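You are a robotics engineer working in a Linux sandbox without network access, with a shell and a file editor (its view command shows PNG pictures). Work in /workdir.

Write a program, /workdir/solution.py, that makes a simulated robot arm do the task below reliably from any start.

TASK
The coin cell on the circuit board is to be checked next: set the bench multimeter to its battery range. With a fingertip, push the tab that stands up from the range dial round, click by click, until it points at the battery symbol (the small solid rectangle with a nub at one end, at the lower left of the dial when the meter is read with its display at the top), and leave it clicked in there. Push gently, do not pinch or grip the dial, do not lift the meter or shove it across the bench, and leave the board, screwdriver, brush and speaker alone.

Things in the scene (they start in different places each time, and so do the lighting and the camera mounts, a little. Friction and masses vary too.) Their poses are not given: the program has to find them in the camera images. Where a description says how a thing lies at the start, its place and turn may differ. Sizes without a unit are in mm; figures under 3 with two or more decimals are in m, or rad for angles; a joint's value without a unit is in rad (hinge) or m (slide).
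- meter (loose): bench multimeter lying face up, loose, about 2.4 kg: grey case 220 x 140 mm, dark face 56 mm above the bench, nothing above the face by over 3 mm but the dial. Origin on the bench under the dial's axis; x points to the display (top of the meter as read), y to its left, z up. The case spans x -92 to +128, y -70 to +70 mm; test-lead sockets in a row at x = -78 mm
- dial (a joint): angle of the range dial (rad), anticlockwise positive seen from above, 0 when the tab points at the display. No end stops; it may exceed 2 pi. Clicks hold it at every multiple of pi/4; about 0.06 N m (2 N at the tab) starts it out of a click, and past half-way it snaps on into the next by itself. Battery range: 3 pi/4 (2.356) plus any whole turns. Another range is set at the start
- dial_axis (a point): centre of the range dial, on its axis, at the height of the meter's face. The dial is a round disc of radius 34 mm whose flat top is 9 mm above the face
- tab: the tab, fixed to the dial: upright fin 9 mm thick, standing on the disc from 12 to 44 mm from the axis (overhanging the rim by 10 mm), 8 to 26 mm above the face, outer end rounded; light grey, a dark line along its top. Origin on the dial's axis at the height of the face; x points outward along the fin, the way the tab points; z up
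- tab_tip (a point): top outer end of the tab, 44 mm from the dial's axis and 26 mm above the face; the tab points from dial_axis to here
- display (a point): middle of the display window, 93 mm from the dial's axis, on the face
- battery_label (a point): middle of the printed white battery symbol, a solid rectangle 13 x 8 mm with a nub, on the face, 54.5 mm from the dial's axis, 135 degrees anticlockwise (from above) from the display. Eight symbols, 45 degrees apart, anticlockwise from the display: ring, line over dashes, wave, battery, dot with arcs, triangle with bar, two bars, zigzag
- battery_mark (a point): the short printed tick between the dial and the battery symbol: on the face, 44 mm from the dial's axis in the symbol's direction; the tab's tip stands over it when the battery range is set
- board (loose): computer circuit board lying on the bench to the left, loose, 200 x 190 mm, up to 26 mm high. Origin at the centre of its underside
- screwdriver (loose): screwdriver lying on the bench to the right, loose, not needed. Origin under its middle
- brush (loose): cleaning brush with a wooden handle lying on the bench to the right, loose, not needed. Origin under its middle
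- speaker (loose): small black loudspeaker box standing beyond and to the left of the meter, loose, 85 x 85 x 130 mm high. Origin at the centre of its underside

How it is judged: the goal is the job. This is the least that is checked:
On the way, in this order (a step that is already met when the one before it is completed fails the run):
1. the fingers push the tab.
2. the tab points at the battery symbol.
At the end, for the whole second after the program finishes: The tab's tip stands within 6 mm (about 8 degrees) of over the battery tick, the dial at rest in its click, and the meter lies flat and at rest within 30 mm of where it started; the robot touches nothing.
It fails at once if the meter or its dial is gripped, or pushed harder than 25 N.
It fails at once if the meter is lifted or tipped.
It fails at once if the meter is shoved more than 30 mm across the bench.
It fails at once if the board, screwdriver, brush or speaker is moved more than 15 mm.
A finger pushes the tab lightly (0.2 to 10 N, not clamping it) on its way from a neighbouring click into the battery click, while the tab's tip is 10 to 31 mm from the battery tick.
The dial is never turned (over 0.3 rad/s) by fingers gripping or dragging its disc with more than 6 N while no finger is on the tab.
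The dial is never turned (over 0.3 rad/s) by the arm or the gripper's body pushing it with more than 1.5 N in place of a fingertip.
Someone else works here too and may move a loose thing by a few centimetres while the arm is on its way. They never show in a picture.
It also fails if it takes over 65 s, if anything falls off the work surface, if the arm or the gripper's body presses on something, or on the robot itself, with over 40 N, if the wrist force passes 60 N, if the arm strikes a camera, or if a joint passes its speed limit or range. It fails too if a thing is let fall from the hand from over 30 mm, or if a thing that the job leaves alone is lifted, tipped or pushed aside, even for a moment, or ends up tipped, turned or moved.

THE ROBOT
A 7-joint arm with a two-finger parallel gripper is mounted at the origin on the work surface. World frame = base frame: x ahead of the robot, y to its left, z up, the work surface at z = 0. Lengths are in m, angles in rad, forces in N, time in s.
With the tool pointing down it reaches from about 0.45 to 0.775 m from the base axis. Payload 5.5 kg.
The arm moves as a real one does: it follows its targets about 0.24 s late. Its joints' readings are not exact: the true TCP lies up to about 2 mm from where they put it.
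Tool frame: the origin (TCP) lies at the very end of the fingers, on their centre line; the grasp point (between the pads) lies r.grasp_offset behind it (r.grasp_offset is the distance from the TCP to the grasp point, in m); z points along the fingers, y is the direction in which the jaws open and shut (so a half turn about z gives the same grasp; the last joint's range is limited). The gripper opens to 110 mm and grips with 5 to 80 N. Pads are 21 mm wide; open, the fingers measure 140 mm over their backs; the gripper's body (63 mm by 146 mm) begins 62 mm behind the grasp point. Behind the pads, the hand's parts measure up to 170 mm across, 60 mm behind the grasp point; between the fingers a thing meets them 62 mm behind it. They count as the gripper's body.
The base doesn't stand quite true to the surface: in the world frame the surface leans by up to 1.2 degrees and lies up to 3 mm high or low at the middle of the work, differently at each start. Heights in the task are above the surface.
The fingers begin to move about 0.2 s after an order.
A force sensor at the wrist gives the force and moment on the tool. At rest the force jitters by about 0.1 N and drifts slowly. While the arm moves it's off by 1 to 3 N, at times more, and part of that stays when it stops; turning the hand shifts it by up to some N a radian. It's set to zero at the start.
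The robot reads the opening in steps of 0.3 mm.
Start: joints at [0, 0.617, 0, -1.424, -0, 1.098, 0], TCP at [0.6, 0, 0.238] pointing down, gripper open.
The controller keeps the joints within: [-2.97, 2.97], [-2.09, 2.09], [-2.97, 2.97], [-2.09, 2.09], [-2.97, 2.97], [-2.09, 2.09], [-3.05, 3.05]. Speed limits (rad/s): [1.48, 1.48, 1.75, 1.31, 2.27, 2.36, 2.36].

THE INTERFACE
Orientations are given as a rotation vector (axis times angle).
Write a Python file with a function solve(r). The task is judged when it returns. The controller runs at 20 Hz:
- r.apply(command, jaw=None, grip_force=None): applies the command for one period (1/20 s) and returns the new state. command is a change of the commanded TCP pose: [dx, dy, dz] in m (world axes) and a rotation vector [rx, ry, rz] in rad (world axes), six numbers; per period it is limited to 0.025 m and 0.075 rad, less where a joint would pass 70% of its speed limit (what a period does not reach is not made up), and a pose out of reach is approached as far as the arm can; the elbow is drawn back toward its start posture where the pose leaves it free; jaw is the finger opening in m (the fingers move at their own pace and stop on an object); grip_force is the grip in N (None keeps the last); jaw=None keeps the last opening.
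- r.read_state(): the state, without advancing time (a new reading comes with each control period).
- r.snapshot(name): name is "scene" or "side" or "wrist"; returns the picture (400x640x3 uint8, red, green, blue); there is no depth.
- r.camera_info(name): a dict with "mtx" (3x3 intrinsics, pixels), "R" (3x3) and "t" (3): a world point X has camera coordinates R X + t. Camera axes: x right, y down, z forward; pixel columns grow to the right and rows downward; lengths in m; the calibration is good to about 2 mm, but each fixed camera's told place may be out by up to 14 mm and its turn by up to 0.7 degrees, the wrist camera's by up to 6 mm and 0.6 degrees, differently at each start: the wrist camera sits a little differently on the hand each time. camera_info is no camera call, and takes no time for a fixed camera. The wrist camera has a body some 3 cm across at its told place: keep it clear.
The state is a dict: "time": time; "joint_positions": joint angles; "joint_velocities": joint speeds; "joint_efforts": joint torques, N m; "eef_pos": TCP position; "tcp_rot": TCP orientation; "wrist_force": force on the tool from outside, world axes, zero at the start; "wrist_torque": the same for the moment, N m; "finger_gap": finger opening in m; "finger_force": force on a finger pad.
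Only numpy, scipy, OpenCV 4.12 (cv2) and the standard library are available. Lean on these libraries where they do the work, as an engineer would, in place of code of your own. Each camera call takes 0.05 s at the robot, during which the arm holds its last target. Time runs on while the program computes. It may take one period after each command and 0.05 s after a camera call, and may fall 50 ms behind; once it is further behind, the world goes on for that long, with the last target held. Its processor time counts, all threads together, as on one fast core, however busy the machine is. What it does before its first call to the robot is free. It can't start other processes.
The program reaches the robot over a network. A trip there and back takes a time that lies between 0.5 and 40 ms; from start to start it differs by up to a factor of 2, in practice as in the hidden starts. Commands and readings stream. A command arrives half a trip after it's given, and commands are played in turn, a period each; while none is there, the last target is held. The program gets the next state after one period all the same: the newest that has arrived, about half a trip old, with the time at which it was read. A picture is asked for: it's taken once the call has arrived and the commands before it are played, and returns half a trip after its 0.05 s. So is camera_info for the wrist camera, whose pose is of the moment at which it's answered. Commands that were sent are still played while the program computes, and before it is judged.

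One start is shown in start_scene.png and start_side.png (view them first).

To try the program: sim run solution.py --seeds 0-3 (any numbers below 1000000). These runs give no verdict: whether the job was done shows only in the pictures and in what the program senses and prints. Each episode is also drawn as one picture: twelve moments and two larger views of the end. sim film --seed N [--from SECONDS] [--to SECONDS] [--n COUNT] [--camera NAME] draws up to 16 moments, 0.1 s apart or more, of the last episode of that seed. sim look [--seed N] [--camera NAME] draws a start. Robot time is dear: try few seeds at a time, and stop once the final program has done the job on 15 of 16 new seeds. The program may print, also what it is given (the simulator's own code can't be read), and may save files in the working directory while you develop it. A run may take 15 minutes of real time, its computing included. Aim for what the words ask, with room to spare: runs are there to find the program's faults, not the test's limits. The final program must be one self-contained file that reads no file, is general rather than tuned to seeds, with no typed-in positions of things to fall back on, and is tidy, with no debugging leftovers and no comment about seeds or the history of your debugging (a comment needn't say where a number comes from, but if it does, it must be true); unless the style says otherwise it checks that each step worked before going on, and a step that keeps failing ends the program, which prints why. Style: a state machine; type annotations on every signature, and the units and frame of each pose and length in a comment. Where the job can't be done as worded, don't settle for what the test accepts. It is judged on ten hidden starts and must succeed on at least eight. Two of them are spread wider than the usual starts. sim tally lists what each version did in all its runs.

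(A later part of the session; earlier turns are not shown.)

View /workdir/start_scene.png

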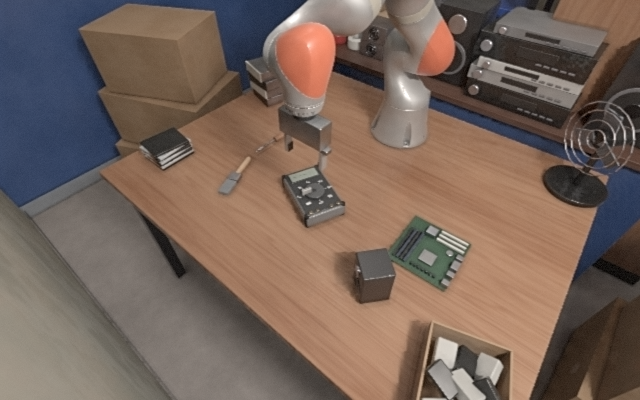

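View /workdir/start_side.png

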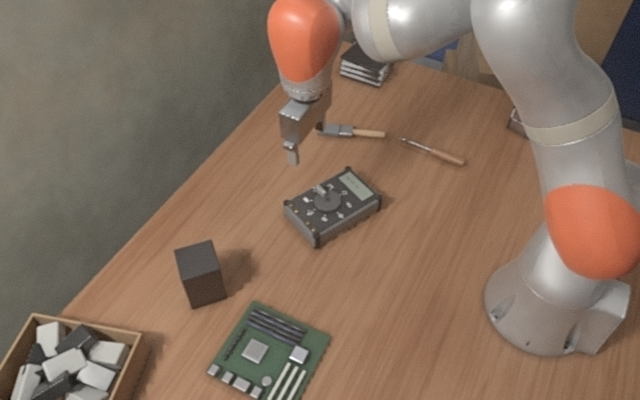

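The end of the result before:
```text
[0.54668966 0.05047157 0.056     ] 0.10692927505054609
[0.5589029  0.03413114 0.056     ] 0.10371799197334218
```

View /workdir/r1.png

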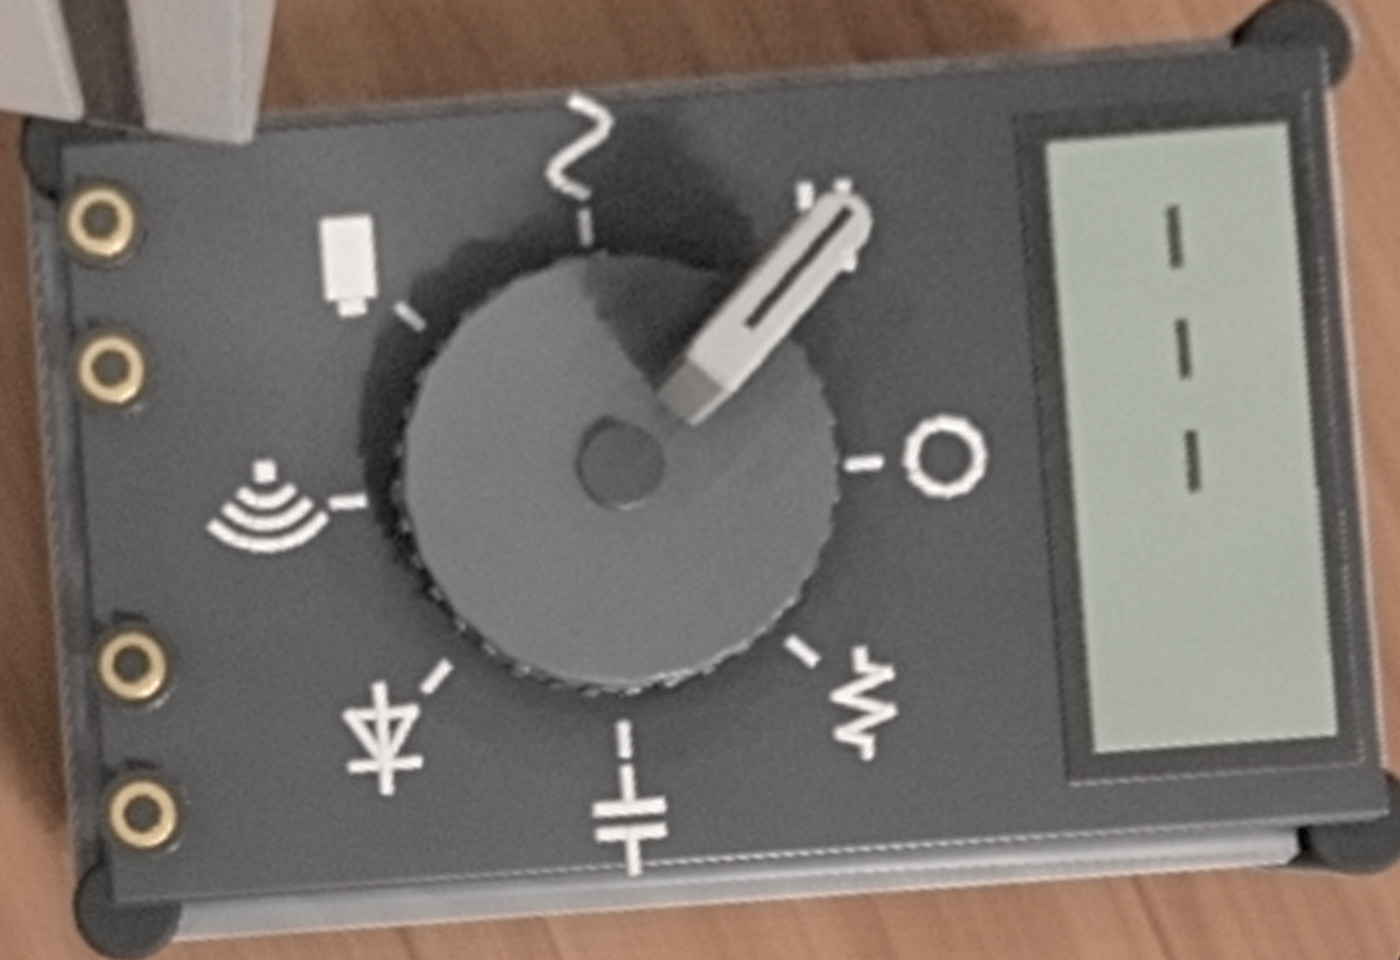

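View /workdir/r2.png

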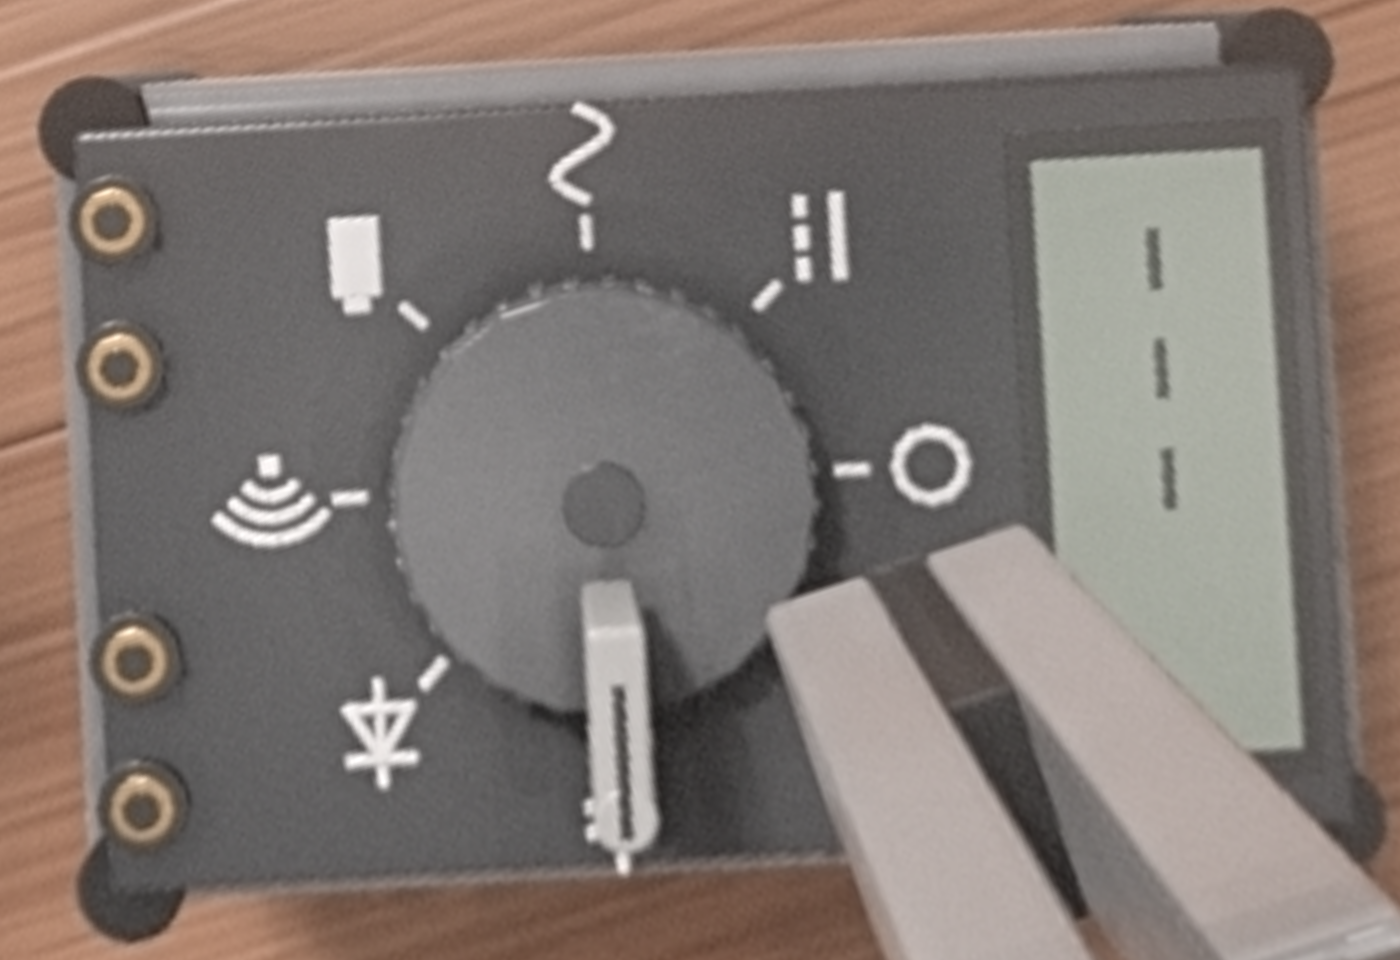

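```bash
cd /workdir; cat > rect1.py <<'E'
import cv2,numpy as np
def pol(r,k): return (r*np.cos(k*np.pi/4),r*np.sin(k*np.pi/4))
P1={0:(865,463),2:(586,227),3:(410,317),4:(349,501),5:(437,677),6:(624,738),7:(802,651)}
P2={0:(852,469),1:(767,296),2:(587,232),3:(414,316),4:(350,498),5:(433,673)}
res=[]
for n,P,ex in ((1,P1,[(946,457),(101,221),(112,371),(132,665),(143,815)]),(2,P2,[(931,465),(112,222),(120,367),(133,660),(142,806)])):
    src=np.array(list(P.values())+ex[:1],float); dst=np.array([pol(41.5,k) for k in P]+[(54.5,0)])
    A,_=cv2.estimateAffine2D(src,dst,method=cv2.LMEDS)
    A=np.linalg.lstsq(np.c_[src,np.ones(len(src))],dst,rcond=None)[0].T
    print(np.round(np.c_[src,np.ones(len(src))]@A.T-dst,2).T, np.c_[ex,np.ones(5)]@A.T)
    cs={1:[(1046,141),(1287,122),(1337,735),(1094,753),(1174,236),(1183,348),(1193,461)],2:[(1030,162),(1262,148),(1303,747)]}[n]
    print(np.c_[cs,np.ones(len(cs))]@A.T)
    B=np.array([[10,0,700],[0,-10,700],[0,0,1]])@np.r_[A,[[0,0,1]]]
    res.append(cv2.warpAffine(cv2.imread(f'r{n}.png'),B[:2],(1400,1400)))
tiles=[]
for k in range(8):
    im=res[0] if k in(6,7,0) else res[1]
    x,y=pol(54.5,k); t=cv2.getRectSubPix(im,(240,240),(700+10*x,700-10*y)); t=cv2.resize(t,None,fx=1.5,fy=1.5)
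    for g in range(0,360,30):
        c=(0,0,255) if g==180 else (255,128,0)
        t[g,::3]=c;t[::3,g]=c
    tiles.append(t)
cv2.imwrite('tiles.png',np.vstack([np.hstack(tiles[:4]),np.hstack(tiles[4:])]))
E
python3 rect1.py
```

View /workdir/tiles.png

```text
[[ 0.09 -0.18 -0.02  0.2   0.02 -0.17 -0.05  0.11]
 [ 0.07  0.06 -0.2   0.15  0.01  0.05 -0.2   0.06]] [[ 5.46059448e+01  6.19277229e-02]
 [-7.75945356e+01  4.83756877e+01]
 [-7.76174971e+01  2.40116748e+01]
 [-7.79117354e+01 -2.37229785e+01]
 [-7.79346969e+01 -4.80869914e+01]]
[[ 74.3331316   49.90345023]
 [113.06206399  50.06656879]
 [113.77450977 -49.56188749]
 [ 74.73791614 -49.53934588]
 [ 93.65550629  33.01338351]
 [ 93.76404367  14.81210094]
 [ 94.02047708  -3.56278294]]
[[ 0.04 -0.22  0.04  0.09  0.01 -0.07  0.1 ]
 [ 0.08 -0.06 -0.01 -0.    0.08 -0.08 -0.01]] [[ 5.46041028e+01 -9.47772126e-03]
 [-7.81771836e+01  4.76332983e+01]
 [-7.81959589e+01  2.37610802e+01]
 [-7.87557756e+01 -2.44472579e+01]
 [-7.86189130e+01 -4.84930680e+01]]
[[ 73.72086499  48.77834045]
 [112.09831004  48.87679044]
 [113.33169626 -49.81554007]]
```

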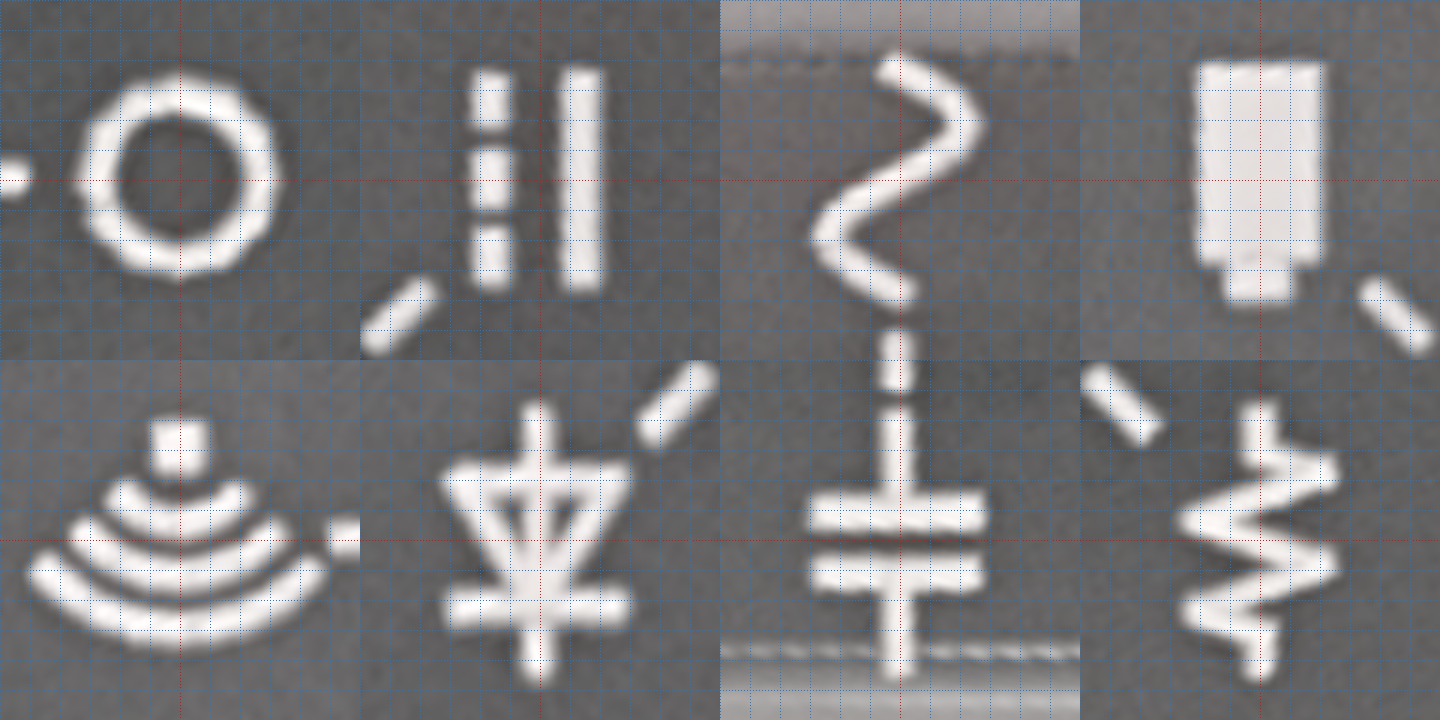

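```bash
cd /workdir; cat > solution.py <<'E'
"""Set the bench multimeter to its battery range by pushing the dial's tab with a fingertip.

The wrist camera finds the meter by its printed face. A few views from different sides calibrate
the camera's seat on the hand. With the jaws shut, the back of one finger then pushes the tab round
one click at a time, the hand turning with the dial, and a picture confirms every click.

Frames (lengths in m and angles in rad, unless a name or comment says mm):
  world   the robot's base: x ahead, y left, z up
  tool    origin at the fingertips (TCP), z along the fingers, y along the jaws' travel
  camera  the wrist camera: x right, y down, z forward
  face    origin on the dial's axis in the meter's face, x to the display, y to its left, z up
A pose named a_from_b is a 4x4 matrix that takes coordinates in frame b to frame a.
"""
from __future__ import annotations

from dataclasses import dataclass
from enum import Enum, auto
from typing import Any, Callable

import cv2
import numpy as np
from scipy.ndimage import map_coordinates
from scipy.optimize import least_squares
from scipy.spatial.transform import Rotation

Array = np.ndarray

# ---- The meter ----
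MM = 1e-3
FACE_HEIGHT = 0.056          # m, face above the bench
CLICK = np.pi / 4            # rad between two ranges
BATTERY_CLICK = 3            # clicks anticlockwise from the display
TAB_TOP = 0.026              # m, face z
TAB_HALF_THICKNESS = 0.0045  # m
SYMBOL_RADIUS_MM = 54.5      # from the dial's axis
SOCKETS_MM = [(-78.0, y) for y in (-48.0, -24.0, 24.0, 48.0)]  # face x, y
DISPLAY_MM = (74.0, 112.0, 49.0)                               # face x from, x to, half width in y

# ---- The push ----
FINGER_THICKNESS = 0.015     # m along tool y, from the TCP to a shut finger's back
PUSH_RADIUS = 0.037          # m from the dial's axis to the middle of the finger, along the tab
PUSH_HEIGHT = 0.0165         # m, face z of the fingertips: above the disc, below the tab's top
HOVER_HEIGHT = 0.040         # m, face z of the fingertips: clear of the tab
LEAD_IN = np.radians(12)     # the finger comes down this far behind the tab
STOP_SHORT = np.radians(9)   # a push ends this far before the click; the dial snaps the rest
PUSH_RATE = 0.5              # rad/s about the dial's axis, mean
LOWER_SPEED = 0.015          # m/s, mean
FORCE_LIMIT = 8.0            # N of change in the wrist force that stops a guarded move

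# ---- The arm ----
PERIOD = 0.05                # s
TRAVEL_SPEED = 0.12          # m/s, mean
TURN_RATE = 0.85             # rad/s, mean
YAW_LIMIT = 2.85             # rad, both about world z and at the last joint
GRIP_FORCE = 10.0            # N, holds the empty jaws shut
TOOL_DOWN = Rotation.from_rotvec([0.0, np.pi, 0.0])  # world orientation of the tool at yaw 0

# ---- Looking ----
LOOK_POINT = np.array([-0.040, 0.021, 0.075])  # m, tool frame: where the dial is in full view
SEARCH_STEPS = [(0.0, 0.0, 0.0), (-0.06, 0.0, 0.08), (0.08, 0.0, 0.08),
                (0.0, 0.12, 0.08), (0.0, -0.12, 0.08)]  # m, world, from the start position
SURVEY_TURNS = [(0.0, 0.0, 0.15), (-0.9, 0.26, 0.0), (0.0, -0.26, 0.0),
                (0.9, 0.0, 0.0)]               # rad: yaw, lean about world x, lean about world y
MIN_MATCH = 0.7              # correlation at which a landmark counts as seen
MAX_PIXEL_ERROR = 1.5        # px, a landmark further than this from the fit disagrees with it
MIN_TAB_CONTRAST = 0.12      # of the tab's dark line against its light top
MOVED = 0.003                # m of shift at the dial after which the finger is placed anew
ON_CLICK = np.radians(5)     # the tab counts as clicked in within this

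MAX_SETBACKS = 4             # of any one step
TIME_LIMIT = 60.0            # s, no step is begun after this


# ---------------------------------------------------------------- geometry

def make_pose(rotation: Rotation, position: Array) -> Array:
    """4x4 pose from a rotation and a position (m)."""
    pose = np.eye(4)
    pose[:3, :3] = rotation.as_matrix()
    pose[:3, 3] = position
    return pose


def nudged(pose: Array, change: Array) -> Array:
    """The pose moved in its own frame by change = [x, y, z (m), rotation vector (rad)]."""
    return pose @ make_pose(Rotation.from_rotvec(change[3:]), change[:3])


def transform(pose: Array, points: Array) -> Array:
    """Points (m) taken through a pose."""
    return points @ pose[:3, :3].T + pose[:3, 3]


def heading(pose: Array) -> float:
    """Direction (rad) of the pose's x axis about the z axis of its parent frame."""
    return float(np.arctan2(pose[1, 0], pose[0, 0]))


def wrap(angle: float) -> float:
    """The same angle (rad) within [-pi, pi)."""
    return (angle + np.pi) % (2 * np.pi) - np.pi


def project(intrinsics: Array, camera_from_face: Array, points: Array) -> Array:
    """Pixels of points given in the face frame (m)."""
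    rays = transform(camera_from_face, points) @ intrinsics.T
    return rays[..., :2] / rays[..., 2:]


# ---------------------------------------------------------------- model of the face

def symbol_strokes() -> list[list[tuple[Any, float]]]:
    """For each range, anticlockwise from the display: its (polyline, width) strokes.

    In mm from the symbol's middle, along the face's axes.
    """
    def arc(radius: float, centre_y: float, half_angle: float) -> Array:
        angles = np.linspace(-half_angle, half_angle, 25)
        return np.c_[radius * np.sin(angles), centre_y - radius * np.cos(angles)]

    wave_y = np.linspace(-7.5, 7.5, 17)
    ring = [(arc(5.5, 0.0, np.pi), 2.2)]
    line_over_dashes = [([(2.7, -7.2), (2.7, 7.2)], 2.5)] + [
        ([(-3.3, y - 1.9), (-3.3, y + 1.9)], 2.4) for y in (-5.3, 0.0, 5.3)]
    wave = [(np.c_[4.8 * np.sin(np.pi * wave_y / 7.5), wave_y], 2.1)]
    battery = [([(0, -5.4), (0, 7.6)], 8.0), ([(0, -8.0), (0, -5.4)], 4.2)]
    dot_with_arcs = [([(0, 4.4), (0, 8.0)], 3.6)] + [
        (arc(radius, 6.2, 0.88), 2.0) for radius in (5.0, 8.6, 12.2)]
    triangle_with_bar = [([(0, -9), (0, 9)], 2.0), ([(-6, -4.5), (6, -4.5)], 2.2),
                         ([(0, -4.5), (-5.6, 4.2), (5.6, 4.2), (0, -4.5)], 2.0)]
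    two_bars = [stroke for s in (-1, 1) for stroke in (
        ([(-5.7, 2 * s), (5.7, 2 * s)], 2.4), ([(0, 2 * s), (0, 9 * s)], 2.0))]
    zigzag = [([(0, 9), (0, 6), (4.7, 4.5), (-4.7, 1.5), (4.7, -1.5), (-4.7, -4.5),
                (0, -6), (0, -9)], 2.0)]
    return [ring, line_over_dashes, wave, battery, dot_with_arcs, triangle_with_bar, two_bars, zigzag]


@dataclass
class Landmark:
    point: Array  # m, face frame
    patch: Array  # how it looks, at FaceModel.FINE


class FaceModel:
    """A drawing of the meter's face, and the templates cut from it. Rows run along +y."""

    DRAWN = 8.0       # px per mm in the drawing
    FINE = 2.0        # px per mm in a landmark's patch
    COARSE = 0.5      # px per mm in the templates of the whole face
    REACH_MM = 140.0  # the drawing spans this far from the dial's axis

    def __init__(self) -> None:
        size = int(2 * self.REACH_MM * self.DRAWN) + 1
        self.drawing = np.zeros((size, size), np.uint8)
        spots = []  # mm: face x, y, z and half the patch's width
        for click, strokes in enumerate(symbol_strokes()):
            outward = np.array([np.cos(click * CLICK), np.sin(click * CLICK)])
            middle = SYMBOL_RADIUS_MM * outward
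            self._stroke(np.outer([38.6, 44.4], outward), 2.0, 255)
            for line, width in strokes:
                self._stroke(middle + np.array(line), width, 255)
            spots.append((*middle, 0.0, 10.0))
        turn = np.linspace(0.0, 2 * np.pi, 33)
        for socket in SOCKETS_MM:
            self._stroke(socket + 4.0 * np.c_[np.cos(turn), np.sin(turn)], 2.4, 200)
            spots.append((*socket, 2.5, 6.0))
        near, far, half_width = DISPLAY_MM
        self._stroke(np.array([(near, 0.0), (far, 0.0)]), 2 * half_width, 170)
        spots += [(x, y, 1.0, 6.0) for x in (near, far) for y in (-half_width, half_width)]

        sharp = cv2.GaussianBlur(self.drawing.astype(np.float32), (0, 0), 0.5 * self.DRAWN)
        self.landmarks = [Landmark(np.array([x, y, z]) * MM, self._cut(sharp, x, y, half, self.FINE, 0.0))
                          for x, y, z, half in spots]
        soft = cv2.GaussianBlur(sharp, (0, 0), 1.0 * self.DRAWN)
        self.templates = [(yaw, band_pass(self._cut(soft, 0.0, 0.0, 124.0, self.COARSE, yaw)))
                          for yaw in np.radians(np.arange(0, 360, 4))]

    def _stroke(self, line: Array, width: float, grey: int) -> None:
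        """Draw a polyline (mm, face frame) as a chain of square-ended bars, width in mm."""
        for start, end in zip(line[:-1], line[1:]):
            along = (end - start) / np.linalg.norm(end - start)
            side = np.array([-along[1], along[0]]) * width / 2
            corners = np.array([start - side, start + side, end + side, end - side])
            pixels = np.round((corners + self.REACH_MM) * self.DRAWN).astype(np.int32)
            cv2.fillConvexPoly(self.drawing, pixels, grey)

    def _cut(self, drawing: Array, x: float, y: float, half: float, scale: float, yaw: float) -> Array:
        """The square of +-half about (x, y) (mm, face frame) at scale px/mm, the face turned by yaw."""
        radius = int(half * scale)
        axes = self.DRAWN / scale * np.array([[np.cos(yaw), np.sin(yaw)], [-np.sin(yaw), np.cos(yaw)]])
        origin = (np.array([x, y]) + self.REACH_MM) * self.DRAWN - axes @ [radius, radius]
        return cv2.warpAffine(drawing, np.c_[axes, origin], (2 * radius + 1,) * 2,
                              flags=cv2.INTER_LINEAR | cv2.WARP_INVERSE_MAP)


# ---------------------------------------------------------------- vision

@dataclass
class View:
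    """A wrist picture taken at rest."""
    grey: Array
    intrinsics: Array
    world_from_camera: Array  # as the robot tells it, without the correction for the camera's seat


@dataclass
class Sighting:
    """The landmarks that were recognised in a view."""
    view: View
    points: Array            # m, face frame
    pixels: Array
    camera_from_face: Array  # fitted to this view alone


def band_pass(image: Array) -> Array:
    """Keep print-sized detail of a coarse picture and drop the lighting."""
    return cv2.GaussianBlur(image, (0, 0), 0.8) - cv2.GaussianBlur(image, (0, 0), 3.0)


def rectify(image: Array, intrinsics: Array, camera_from_plane: Array, centre: Array,
            radius: int, scale: float) -> Array:
    """The picture laid onto a frame's xy plane through centre (m): +-radius px at scale px/mm."""
    step = MM / scale
    corner = transform(camera_from_plane, centre - [radius * step, radius * step, 0.0])
    homography = intrinsics @ np.c_[camera_from_plane[:3, :2] * step, corner]
    return cv2.warpPerspective(image, homography, (2 * radius + 1,) * 2,
                               flags=cv2.INTER_LINEAR | cv2.WARP_INVERSE_MAP,
                               borderMode=cv2.BORDER_REPLICATE)


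def guess_face(model: FaceModel, view: View, world_from_camera: Array) -> Array:
    """Rough world_from_face: the best match of the whole face anywhere in the view."""
    eye, axis = world_from_camera[:3, 3], world_from_camera[:3, 2]
    depth = (FACE_HEIGHT - eye[2]) / axis[2]  # m along the optical axis
    centre = eye + depth * axis               # m, world
    radius = int(min(depth + 0.1, 0.42) / MM * model.COARSE)
    smooth = cv2.GaussianBlur(np.log(view.grey + 20.0), (0, 0), 1.0)
    plan = band_pass(rectify(smooth, view.intrinsics, np.linalg.inv(world_from_camera),
                             centre, radius, model.COARSE))
    plan = np.tanh(plan / 0.15)  # a few hard edges must not outweigh the print
    matches = []
    for yaw, template in model.templates:
        _, score, _, corner = cv2.minMaxLoc(cv2.matchTemplate(plan, template, cv2.TM_CCORR))
        matches.append((score, yaw, np.array(corner) + template.shape[0] // 2 - radius))
    _, yaw, offset = max(matches, key=lambda match: match[0])
    return make_pose(Rotation.from_euler("z", yaw), centre + np.r_[offset * MM / model.COARSE, 0.0])


def match_landmarks(model: FaceModel, view: View, camera_from_face: Array,
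                    slack_mm: float) -> tuple[Array, Array]:
    """Face points (m) and pixels of the landmarks seen within slack_mm of where they are expected."""
    slack = int(slack_mm * model.FINE)
    points, seen_at = [], []
    for landmark in model.landmarks:
        window = rectify(view.grey, view.intrinsics, camera_from_face, landmark.point,
                         landmark.patch.shape[0] // 2 + slack, model.FINE)
        scores = cv2.matchTemplate(window, landmark.patch, cv2.TM_CCOEFF_NORMED)
        _, score, _, (col, row) = cv2.minMaxLoc(scores)
        if score < MIN_MATCH or not (0 < col < 2 * slack and 0 < row < 2 * slack):
            continue
        peak = np.array([col + peak_offset(scores[row, col - 1:col + 2]),
                         row + peak_offset(scores[row - 1:row + 2, col])])
        points.append(landmark.point)
        seen_at.append(landmark.point + np.r_[(peak - slack) * MM / model.FINE, 0.0])
    return np.reshape(points, (-1, 3)), project(view.intrinsics, camera_from_face, np.reshape(seen_at, (-1, 3)))


def peak_offset(three: Array) -> float:
    """Offset (samples) of a parabola's top from the middle one of three samples."""
    return float(0.5 * (three[2] - three[0]) / max(2 * three[1] - three[0] - three[2], 1e-6))


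def sight_face(model: FaceModel, view: View, camera_from_face: Array, spread: Array,
               least_landmarks: int) -> Sighting | None:
    """Refine an expected pose on the landmarks, or None if too few of them bear it out.

    spread is how far the expected pose may be off: face x, y, z (m) and turn about them (rad).
    """
    change = np.zeros(6)
    for slack_mm in (8.0, 4.0):
        points, pixels = match_landmarks(model, view, nudged(camera_from_face, change), slack_mm)
        if len(points) < least_landmarks:
            return None

        def errors(trial: Array) -> Array:
            return project(view.intrinsics, nudged(camera_from_face, trial), points) - pixels

        change = least_squares(lambda trial: np.r_[errors(trial).ravel(), 0.3 * trial / spread],
                               change, x_scale=spread, loss="soft_l1", f_scale=0.5).x
        agree = np.linalg.norm(errors(change), axis=1) < MAX_PIXEL_ERROR
    if agree.sum() < least_landmarks:
        return None
    return Sighting(view, points[agree], pixels[agree], nudged(camera_from_face, change))


def calibrate(sightings: list[Sighting]) -> tuple[Array, Array, float]:
    """Fit the camera's seat and the meter's pose to several views of a meter that lay still.

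    Returns the seat (told camera frame from true camera frame), world_from_face and the worst
    view's rms error in px.
    """
    first_guess = sightings[-1].view.world_from_camera @ sightings[-1].camera_from_face
    seat_spread = np.array([0.004] * 3 + [0.007] * 3)  # m and rad

    def errors(trial: Array) -> list[Array]:
        seat, world_from_face = nudged(np.eye(4), trial[:6]), nudged(first_guess, trial[6:])
        return [project(s.view.intrinsics, np.linalg.inv(s.view.world_from_camera @ seat) @ world_from_face,
                        s.points) - s.pixels for s in sightings]

    fit = least_squares(lambda trial: np.r_[np.concatenate(errors(trial)).ravel(), trial[:6] / seat_spread],
                        np.zeros(12), x_scale=0.005).x
    worst = max(float(np.sqrt(np.mean(np.sum(error ** 2, axis=1)))) for error in errors(fit))
    return nudged(np.eye(4), fit[:6]), nudged(first_guess, fit[6:]), worst


def read_tab(sighting: Sighting) -> float | None:
    """The dial's angle (rad, face frame) from the dark line along the tab's top, if it is seen."""
    angles = np.radians(np.arange(0.0, 360.0, 0.5))
    angle, across, along = np.meshgrid(angles, np.array([-2.8, 0.0, 2.8]) * MM,
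                                       np.arange(23.0, 41.0) * MM, indexing="ij")
    points = np.stack([along * np.cos(angle) - across * np.sin(angle),
                       along * np.sin(angle) + across * np.cos(angle),
                       np.full_like(angle, TAB_TOP)], axis=-1)
    pixels = project(sighting.view.intrinsics, sighting.camera_from_face, points)
    grey = map_coordinates(sighting.view.grey, [pixels[..., 1], pixels[..., 0]], order=1)
    flank = np.minimum(grey[:, 0], grey[:, 2])
    contrast = np.quantile((flank - grey[:, 1]) / (flank + 30.0), 0.3, axis=1)
    best = int(np.argmax(contrast))
    return float(angles[best]) if contrast[best] > MIN_TAB_CONTRAST else None


# ---------------------------------------------------------------- motion

class Arm:
    """Smooth moves from rest to rest.

    A hand pose is [x, y, z, yaw, lean_x, lean_y]: the TCP in the world (m), the tool's turn about
    world z from its start, and then its lean as a rotation vector about world x and y (rad).
    """

    def __init__(self, robot: Any) -> None:
        self.robot = robot
        self.state = robot.read_state()

    @staticmethod
    def orientation(hand: Array) -> Rotation:
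        """World orientation of the tool in a hand pose."""
        return Rotation.from_rotvec([hand[4], hand[5], 0.0]) * Rotation.from_euler("z", hand[3]) * TOOL_DOWN

    def hand(self) -> Array:
        """The hand pose now."""
        turn = Rotation.from_rotvec(self.state["tcp_rot"]) * TOOL_DOWN.inv()
        lean, _ = Rotation.align_vectors(turn.apply([0.0, 0.0, 1.0]), [0.0, 0.0, 1.0])
        return np.r_[self.state["eef_pos"], (lean.inv() * turn).as_rotvec()[2], lean.as_rotvec()[:2]]

    def shut_jaws(self) -> bool:
        """Shut the jaws; True once they are."""
        for _ in range(60):
            self.state = self.robot.apply(np.zeros(6), jaw=0.0, grip_force=GRIP_FORCE)
            if self.state["finger_gap"] < 0.002:
                return True
        return False

    def follow(self, path: Callable[[float], Array], duration: float, guarded: bool = False) -> bool:
        """Run along path(0..1) -> hand pose, and come to rest; True if the hand arrived.

        A guarded move that meets too much force turns back along its path at once.
        """
        steps = max(int(np.ceil(duration / PERIOD)), 4)
        shares = 0.5 - 0.5 * np.cos(np.linspace(0.0, np.pi, steps + 1))
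        resting_force = np.array(self.state["wrist_force"])  # N, world
        sent = [self.hand()]
        for step in range(1, steps + 30):
            sent.append(path(shares[min(step, steps)]))
            self._send(sent[-2], sent[-1])
            if guarded and np.linalg.norm(self.state["wrist_force"] - resting_force) > FORCE_LIMIT:
                self._turn_back(sent)
                return False
            if step >= steps + 7 and np.abs(self.state["joint_velocities"]).max() < 0.006:
                break
        miss = self.hand() - sent[-1]
        return bool(np.linalg.norm(miss[:3]) < 0.002 and np.linalg.norm(miss[3:]) < 0.03)

    def move(self, goal: Array, speed: float = TRAVEL_SPEED, guarded: bool = False) -> bool:
        """Go straight to a hand pose at a mean speed (m/s); True if the hand arrived."""
        start = self.hand()
        way = goal - start
        duration = max(np.linalg.norm(way[:3]) / speed, np.linalg.norm(way[3:]) / TURN_RATE, 0.4)
        return self.follow(lambda share: start + share * way, duration, guarded)

    def look(self) -> View:
        """Take a wrist picture."""
        picture = self.robot.snapshot("wrist")
        info = self.robot.camera_info("wrist")
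        camera_from_world = make_pose(Rotation.from_matrix(info["R"]), info["t"])
        return View(cv2.cvtColor(picture, cv2.COLOR_RGB2GRAY).astype(np.float32),
                    np.array(info["mtx"]), np.linalg.inv(camera_from_world))

    def _send(self, before: Array, after: Array) -> None:
        """Command one period's step between two hand poses."""
        turn = self.orientation(after) * self.orientation(before).inv()
        self.state = self.robot.apply(np.r_[after[:3] - before[:3], turn.as_rotvec()])

    def _turn_back(self, sent: list[Array]) -> None:
        """Take back the hand poses sent in the last 0.75 s, at three times their pace, and rest."""
        retreat = sent[::-1][:16:3]
        retreat += [retreat[-1]] * 12
        for before, after in zip(retreat[:-1], retreat[1:]):
            self._send(before, after)


@dataclass
class Stroke:
    """A run of clicks made without lifting the finger."""
    sense: int     # +1 anticlockwise, -1 clockwise, seen from above
    click: int     # the click that the tab stands in now
    clicks: int    # how many are still to be made
    yaw: float     # rad, world: the hand's yaw when it lies along the tab in that click

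    def hand(self, world_from_face: Array, advance: float, height: float) -> Array:
        """Hand pose with the finger's back on the tab's flank, were the tab `advance` (rad) further on.

        height is the face z of the fingertips (m).
        """
        turn = Rotation.from_euler("z", self.click * CLICK + self.sense * advance)
        tip = turn.apply([PUSH_RADIUS, -self.sense * (TAB_HALF_THICKNESS + FINGER_THICKNESS), height])
        return np.r_[transform(world_from_face, tip), self.yaw + self.sense * advance, 0.0, 0.0]


def plan_stroke(world_from_face: Array, click: int, yaw_now: float) -> Stroke:
    """The stroke toward the battery range, the short way round, that gets furthest within the wrist's range."""
    bearing = np.arctan2(world_from_face[1, 3], world_from_face[0, 3])  # rad, about the first joint's angle
    low, high = max(bearing, 0.0) - YAW_LIMIT, min(bearing, 0.0) + YAW_LIMIT
    tab_heading = wrap(heading(world_from_face) + click * CLICK)
    options = []
    for sense in (1, -1):
        needed = sense * (BATTERY_CLICK - click) % 8
        if needed > 4:
            continue
        for yaw in tab_heading + np.pi * np.arange(-1, 2):
            for clicks in range(1, needed + 1):
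                ends = yaw + sense * np.array([-LEAD_IN, clicks * CLICK - STOP_SHORT])
                if low <= ends.min() and ends.max() <= high:
                    options.append(Stroke(sense, click, clicks, yaw))
    return max(options, key=lambda stroke: (stroke.clicks, -abs(stroke.yaw - yaw_now)))


# ---------------------------------------------------------------- the job

class State(Enum):
    SHUT_JAWS = auto()
    SEARCH = auto()
    CALIBRATE = auto()
    INSPECT = auto()
    HOVER = auto()
    LOWER = auto()
    PUSH = auto()
    LIFT = auto()
    DONE = auto()
    FAILED = auto()


class Job:
    """The state machine. Each step checks its own outcome and returns the next state."""

    LOOSE_SPREAD = np.array([0.01, 0.01, 0.01, 0.03, 0.03, 0.1])      # m, rad: a pose only guessed
    SLID_SPREAD = np.array([0.005, 0.005, 0.001, 0.002, 0.002, 0.05])  # m, rad: known, but it may slide

    def __init__(self, model: FaceModel, robot: Any) -> None:
        self.model = model
        self.arm = Arm(robot)
        self.home = self.arm.hand()
        self.seat = np.eye(4)             # told camera frame from true camera frame
        self.calibrated = False
        self.world_from_face = np.eye(4)  # set by SEARCH
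        self.stroke = Stroke(1, 0, 0, 0.0)  # set by INSPECT
        self.state = State.SHUT_JAWS
        self.setbacks = {state: 0 for state in State}

    def run(self) -> None:
        """Step through the states until the job is done or given up."""
        steps = {State.SHUT_JAWS: self.shut_jaws, State.SEARCH: self.search, State.CALIBRATE: self.calibrate,
                 State.INSPECT: self.inspect, State.HOVER: self.hover, State.LOWER: self.lower,
                 State.PUSH: self.push, State.LIFT: self.lift}
        while self.state in steps:
            if self.arm.state["time"] > TIME_LIMIT:
                self.state = self.give_up("out of time")
            else:
                self.state = steps[self.state]()
        if self.state is State.FAILED:
            self.rise()

    # ---- steps

    def shut_jaws(self) -> State:
        """Make one fingertip of the two fingers."""
        return State.SEARCH if self.arm.shut_jaws() else self.setback("the jaws did not shut", State.SHUT_JAWS)

    def search(self) -> State:
        """Find the meter from high up."""
        for step in SEARCH_STEPS:
            self.arm.move(self.home + np.r_[step, 0.0, 0.0, 0.0])
            if self.find() is not None:
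                return State.INSPECT if self.calibrated else State.CALIBRATE
        return self.setback("no meter in sight", State.SEARCH)

    def calibrate(self) -> State:
        """Look at the meter from several sides to learn how the camera sits on the hand."""
        sightings = []
        for turn in SURVEY_TURNS:
            self.arm.move(self.look_pose(*turn))
            sighting = self.find()
            if sighting is None:
                return self.setback("lost sight of the meter", State.SEARCH)
            sightings.append(sighting)
        seat, world_from_face, error = calibrate(sightings)
        if error > MAX_PIXEL_ERROR:
            return self.setback(f"the views disagree by {error:.1f} px", State.CALIBRATE)
        self.seat, self.world_from_face, self.calibrated = seat, world_from_face, True
        self.report(f"camera seat off by {np.round(seat[:3, 3] / MM, 1)} mm, views agree to {error:.2f} px")
        return State.INSPECT

    def inspect(self) -> State:
        """Read the range from clear above the meter; finish, or plan the next stroke."""
        yaw = self.arm.hand()[3]
        self.arm.move(self.look_pose(yaw - np.sign(yaw) * 0.5 * self.setbacks[State.INSPECT], 0.0, 0.0))
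        sighting = self.track() or self.find()
        if sighting is None:
            return self.setback("lost sight of the meter", State.SEARCH)
        angle = read_tab(sighting)
        if angle is None or abs(wrap(angle - round(angle / CLICK) * CLICK)) > ON_CLICK:
            return self.setback("the tab is not seen in a click", State.INSPECT)
        click = round(angle / CLICK) % 8
        self.report(f"the tab stands at {np.degrees(angle):.1f} deg")
        if click == BATTERY_CLICK:
            self.report("done: the battery range is set")
            return State.DONE
        self.stroke = plan_stroke(self.world_from_face, click, self.arm.hand()[3])
        return State.HOVER

    def hover(self) -> State:
        """Bring the fingertip over its place behind the tab, and see that the meter is still there."""
        if not self.arm.move(self.stroke.hand(self.world_from_face, -LEAD_IN, HOVER_HEIGHT)):
            return self.setback("the hand did not arrive", State.LIFT)
        trouble = self.check_dial()
        return self.setback(trouble, State.LIFT) if trouble else State.LOWER

    def lower(self) -> State:
        """Let the fingertip down beside the tab."""
        goal = self.stroke.hand(self.world_from_face, -LEAD_IN, PUSH_HEIGHT)
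        if not self.arm.move(goal, LOWER_SPEED, guarded=True):
            return self.setback("the finger met something on its way down", State.LIFT)
        trouble = self.check_dial()
        return self.setback(trouble, State.LIFT) if trouble else State.PUSH

    def push(self) -> State:
        """Push the tab on by one click."""
        stroke = self.stroke
        here = self.arm.hand()
        start, end = stroke.sense * (here[3] - stroke.yaw), CLICK - STOP_SHORT  # rad of advance
        off_arc = here - stroke.hand(self.world_from_face, start, PUSH_HEIGHT)

        def arc(share: float) -> Array:
            on_arc = stroke.hand(self.world_from_face, start + share * (end - start), PUSH_HEIGHT)
            return on_arc + (1.0 - share) * off_arc

        if not self.arm.follow(arc, (end - start) / PUSH_RATE, guarded=True):
            return self.setback("the push was held up", State.LIFT)
        self.stroke = Stroke(stroke.sense, (stroke.click + stroke.sense) % 8, stroke.clicks - 1,
                             stroke.yaw + stroke.sense * CLICK)
        trouble = self.check_dial()
        if trouble:
            return self.setback(trouble, State.LIFT)
        self.report(f"clicked in at {self.stroke.click * 45} deg")
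        return State.PUSH if self.stroke.clicks else State.LIFT

    def lift(self) -> State:
        """Take the finger straight up, clear of the tab."""
        return State.INSPECT if self.rise() else self.setback("the hand did not come up", State.LIFT)

    # ---- helpers

    def rise(self) -> bool:
        """Go straight up to the hovering height, if below it; True once there."""
        goal = self.arm.hand()
        clear = self.world_from_face[2, 3] + HOVER_HEIGHT  # m, world z
        if goal[2] > clear - 0.002:
            return True
        goal[2] = clear
        return self.arm.move(goal, 3 * LOWER_SPEED)

    def look_pose(self, yaw: float, lean_x: float, lean_y: float) -> Array:
        """The hand pose with this yaw and lean (rad, world) that has the dial in full view."""
        hand = np.array([0.0, 0.0, 0.0, yaw, lean_x, lean_y])
        hand[:3] = self.world_from_face[:3, 3] - Arm.orientation(hand).apply(LOOK_POINT)
        return hand

    def find(self) -> Sighting | None:
        """Take a picture and locate the meter anywhere in it."""
        view = self.arm.look()
        world_from_camera = view.world_from_camera @ self.seat
        guess = np.linalg.inv(world_from_camera) @ guess_face(self.model, view, world_from_camera)
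        return self.adopt(sight_face(self.model, view, guess, self.LOOSE_SPREAD, 8))

    def track(self) -> Sighting | None:
        """Take a picture and locate the meter close to where it was."""
        view = self.arm.look()
        expected = np.linalg.inv(view.world_from_camera @ self.seat) @ self.world_from_face
        return self.adopt(sight_face(self.model, view, expected, self.SLID_SPREAD, 4))

    def adopt(self, sighting: Sighting | None) -> Sighting | None:
        """Take the meter's pose from a sighting, if there is one, and pass it on."""
        if sighting is not None:
            self.world_from_face = sighting.view.world_from_camera @ self.seat @ sighting.camera_from_face
        return sighting

    def check_dial(self) -> str | None:
        """Take a picture; say what is wrong unless meter and tab are where the stroke has them."""
        before = self.world_from_face
        sighting = self.track()
        if sighting is None:
            return "the meter is not where it was"
        shift = np.linalg.norm(self.world_from_face[:3, 3] - before[:3, 3])  # m
        if shift > MOVED or abs(wrap(heading(self.world_from_face) - heading(before))) > ON_CLICK:
            return f"the meter has moved by {shift / MM:.1f} mm"
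        angle = read_tab(sighting)
        if angle is None or abs(wrap(angle - self.stroke.click * CLICK)) > ON_CLICK:
            return f"the tab is not seen at {self.stroke.click * 45} deg"
        return None

    def setback(self, why: str, recovery: State) -> State:
        """Note that this step failed; go on at recovery unless it keeps failing."""
        self.setbacks[self.state] += 1
        if self.setbacks[self.state] >= MAX_SETBACKS:
            return self.give_up(why)
        self.report(why)
        return recovery

    def give_up(self, why: str) -> State:
        """End the job, saying why."""
        self.report(f"giving up: {why}")
        return State.FAILED

    def report(self, text: str) -> None:
        """Print a line of progress."""
        print(f"{self.arm.state['time']:5.1f} s  {self.state.name}: {text}")


def solve(r: Any) -> None:
    """Set the multimeter's dial to the battery range."""
    Job(FaceModel(), r).run()
E
cat > off0.py <<'E'
import pickle,glob,cv2,numpy as np,time
from solution import *
np.set_printoptions(precision=4,suppress=True)
t=time.time();M=FaceModel();print(time.time()-t)
def mk(im,ci): return View(cv2.cvtColor(im,cv2.COLOR_RGB2GRAY).astype(np.float32),ci['mtx'],np.linalg.inv(make_pose(Rotation.from_matrix(ci['R']),ci['t'])))
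for f in sorted(glob.glob('data/p_*')):
    S=[]
    for im,ci,s in pickle.load(open(f,'rb')):
        v=mk(im,ci);t=time.process_time();g=guess_face(M,v,v.world_from_camera);t1=time.process_time()
        s=sight_face(M,v,np.linalg.inv(v.world_from_camera)@g,Job.LOOSE_SPREAD,8);t2=time.process_time()
        print(g[:3,3],np.degrees(heading(g)),round(t1-t,2),round(t2-t1,2),end=' ')
        if s: 
            w=v.world_from_camera@s.camera_from_face;a=read_tab(s);print(len(s.points),w[:3,3],np.degrees(heading(w)),a and np.degrees(a),np.std(project(v.intrinsics,s.camera_from_face,s.points)-s.pixels));S.append(s)
        else: print()
    se,w,e=calibrate(S);print(se[:3,3],w[:3,3],w[:3,2],e)
E
python3 off0.py
```

```text
0.34692907333374023
[0.5399 0.0568 0.056 ] 160.0 0.21 0.04 13 [0.544  0.0556 0.0627] 160.59121723742626 45.0 0.10463320852177724
[0.5399 0.0568 0.056 ] 160.0 0.22 0.04 15 [0.544  0.0556 0.0628] 160.57976424266428 45.0 0.11154487376830081
[0.5387 0.0568 0.056 ] 160.0 0.21 0.04 13 [0.5442 0.0545 0.0624] 160.48191253238576 45.0 0.328827337328743
[0.5401 0.0569 0.056 ] 160.0 0.2 0.04 13 [0.5442 0.054  0.0625] 160.51172123955268 45.0 0.15709373756539882
[0.5439 0.0517 0.056 ] 160.0 0.21 0.04 15 [0.5486 0.0519 0.0625] 160.58889938272156 45.5 0.1693957955168755
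[0.541  0.0608 0.056 ] 160.0 0.21 0.03 9 [0.544  0.0589 0.0621] 160.59798157687214 None 0.4497478437481086
[-0.0056 -0.0034 -0.0011] [0.5483 0.0569 0.0618] [ 0.0015 -0.0127  0.9999] 0.6779830602167328
[0.5579 0.0348 0.056 ] -104.0 0.22 0.04 15 [0.5587 0.0351 0.0576] -104.71945425044188 270.0 0.14476908863851
[0.5579 0.0348 0.056 ] -104.0 0.21 0.03 12 [0.5587 0.0351 0.0576] -104.70210792904503 270.5 0.15339468758603697
[0.5587 0.0348 0.056 ] -104.0 0.2 0.04 11 [0.5589 0.0344 0.0575] -104.72262099175953 270.5 0.23351316775125497
[0.5581 0.0329 0.056 ] -104.0 0.22 0.04 13 [0.559  0.0341 0.0574] -104.76010581833995 270.5 0.2701902166427988
[0.5579 0.0297 0.056 ] -104.0 0.22 0.03 12 [0.5585 0.0301 0.0577] -104.80553290127939 270.5 0.1983646625912031
[0.561  0.0368 0.056 ] -104.0 0.21 0.03 12 [0.5629 0.0362 0.0577] -104.76849646302279 None 0.3198328942829301
[ 0.0009 -0.0028 -0.0009] [0.5625 0.0316 0.0572] [0.0199 0.0075 0.9998] 0.513531298001946
```

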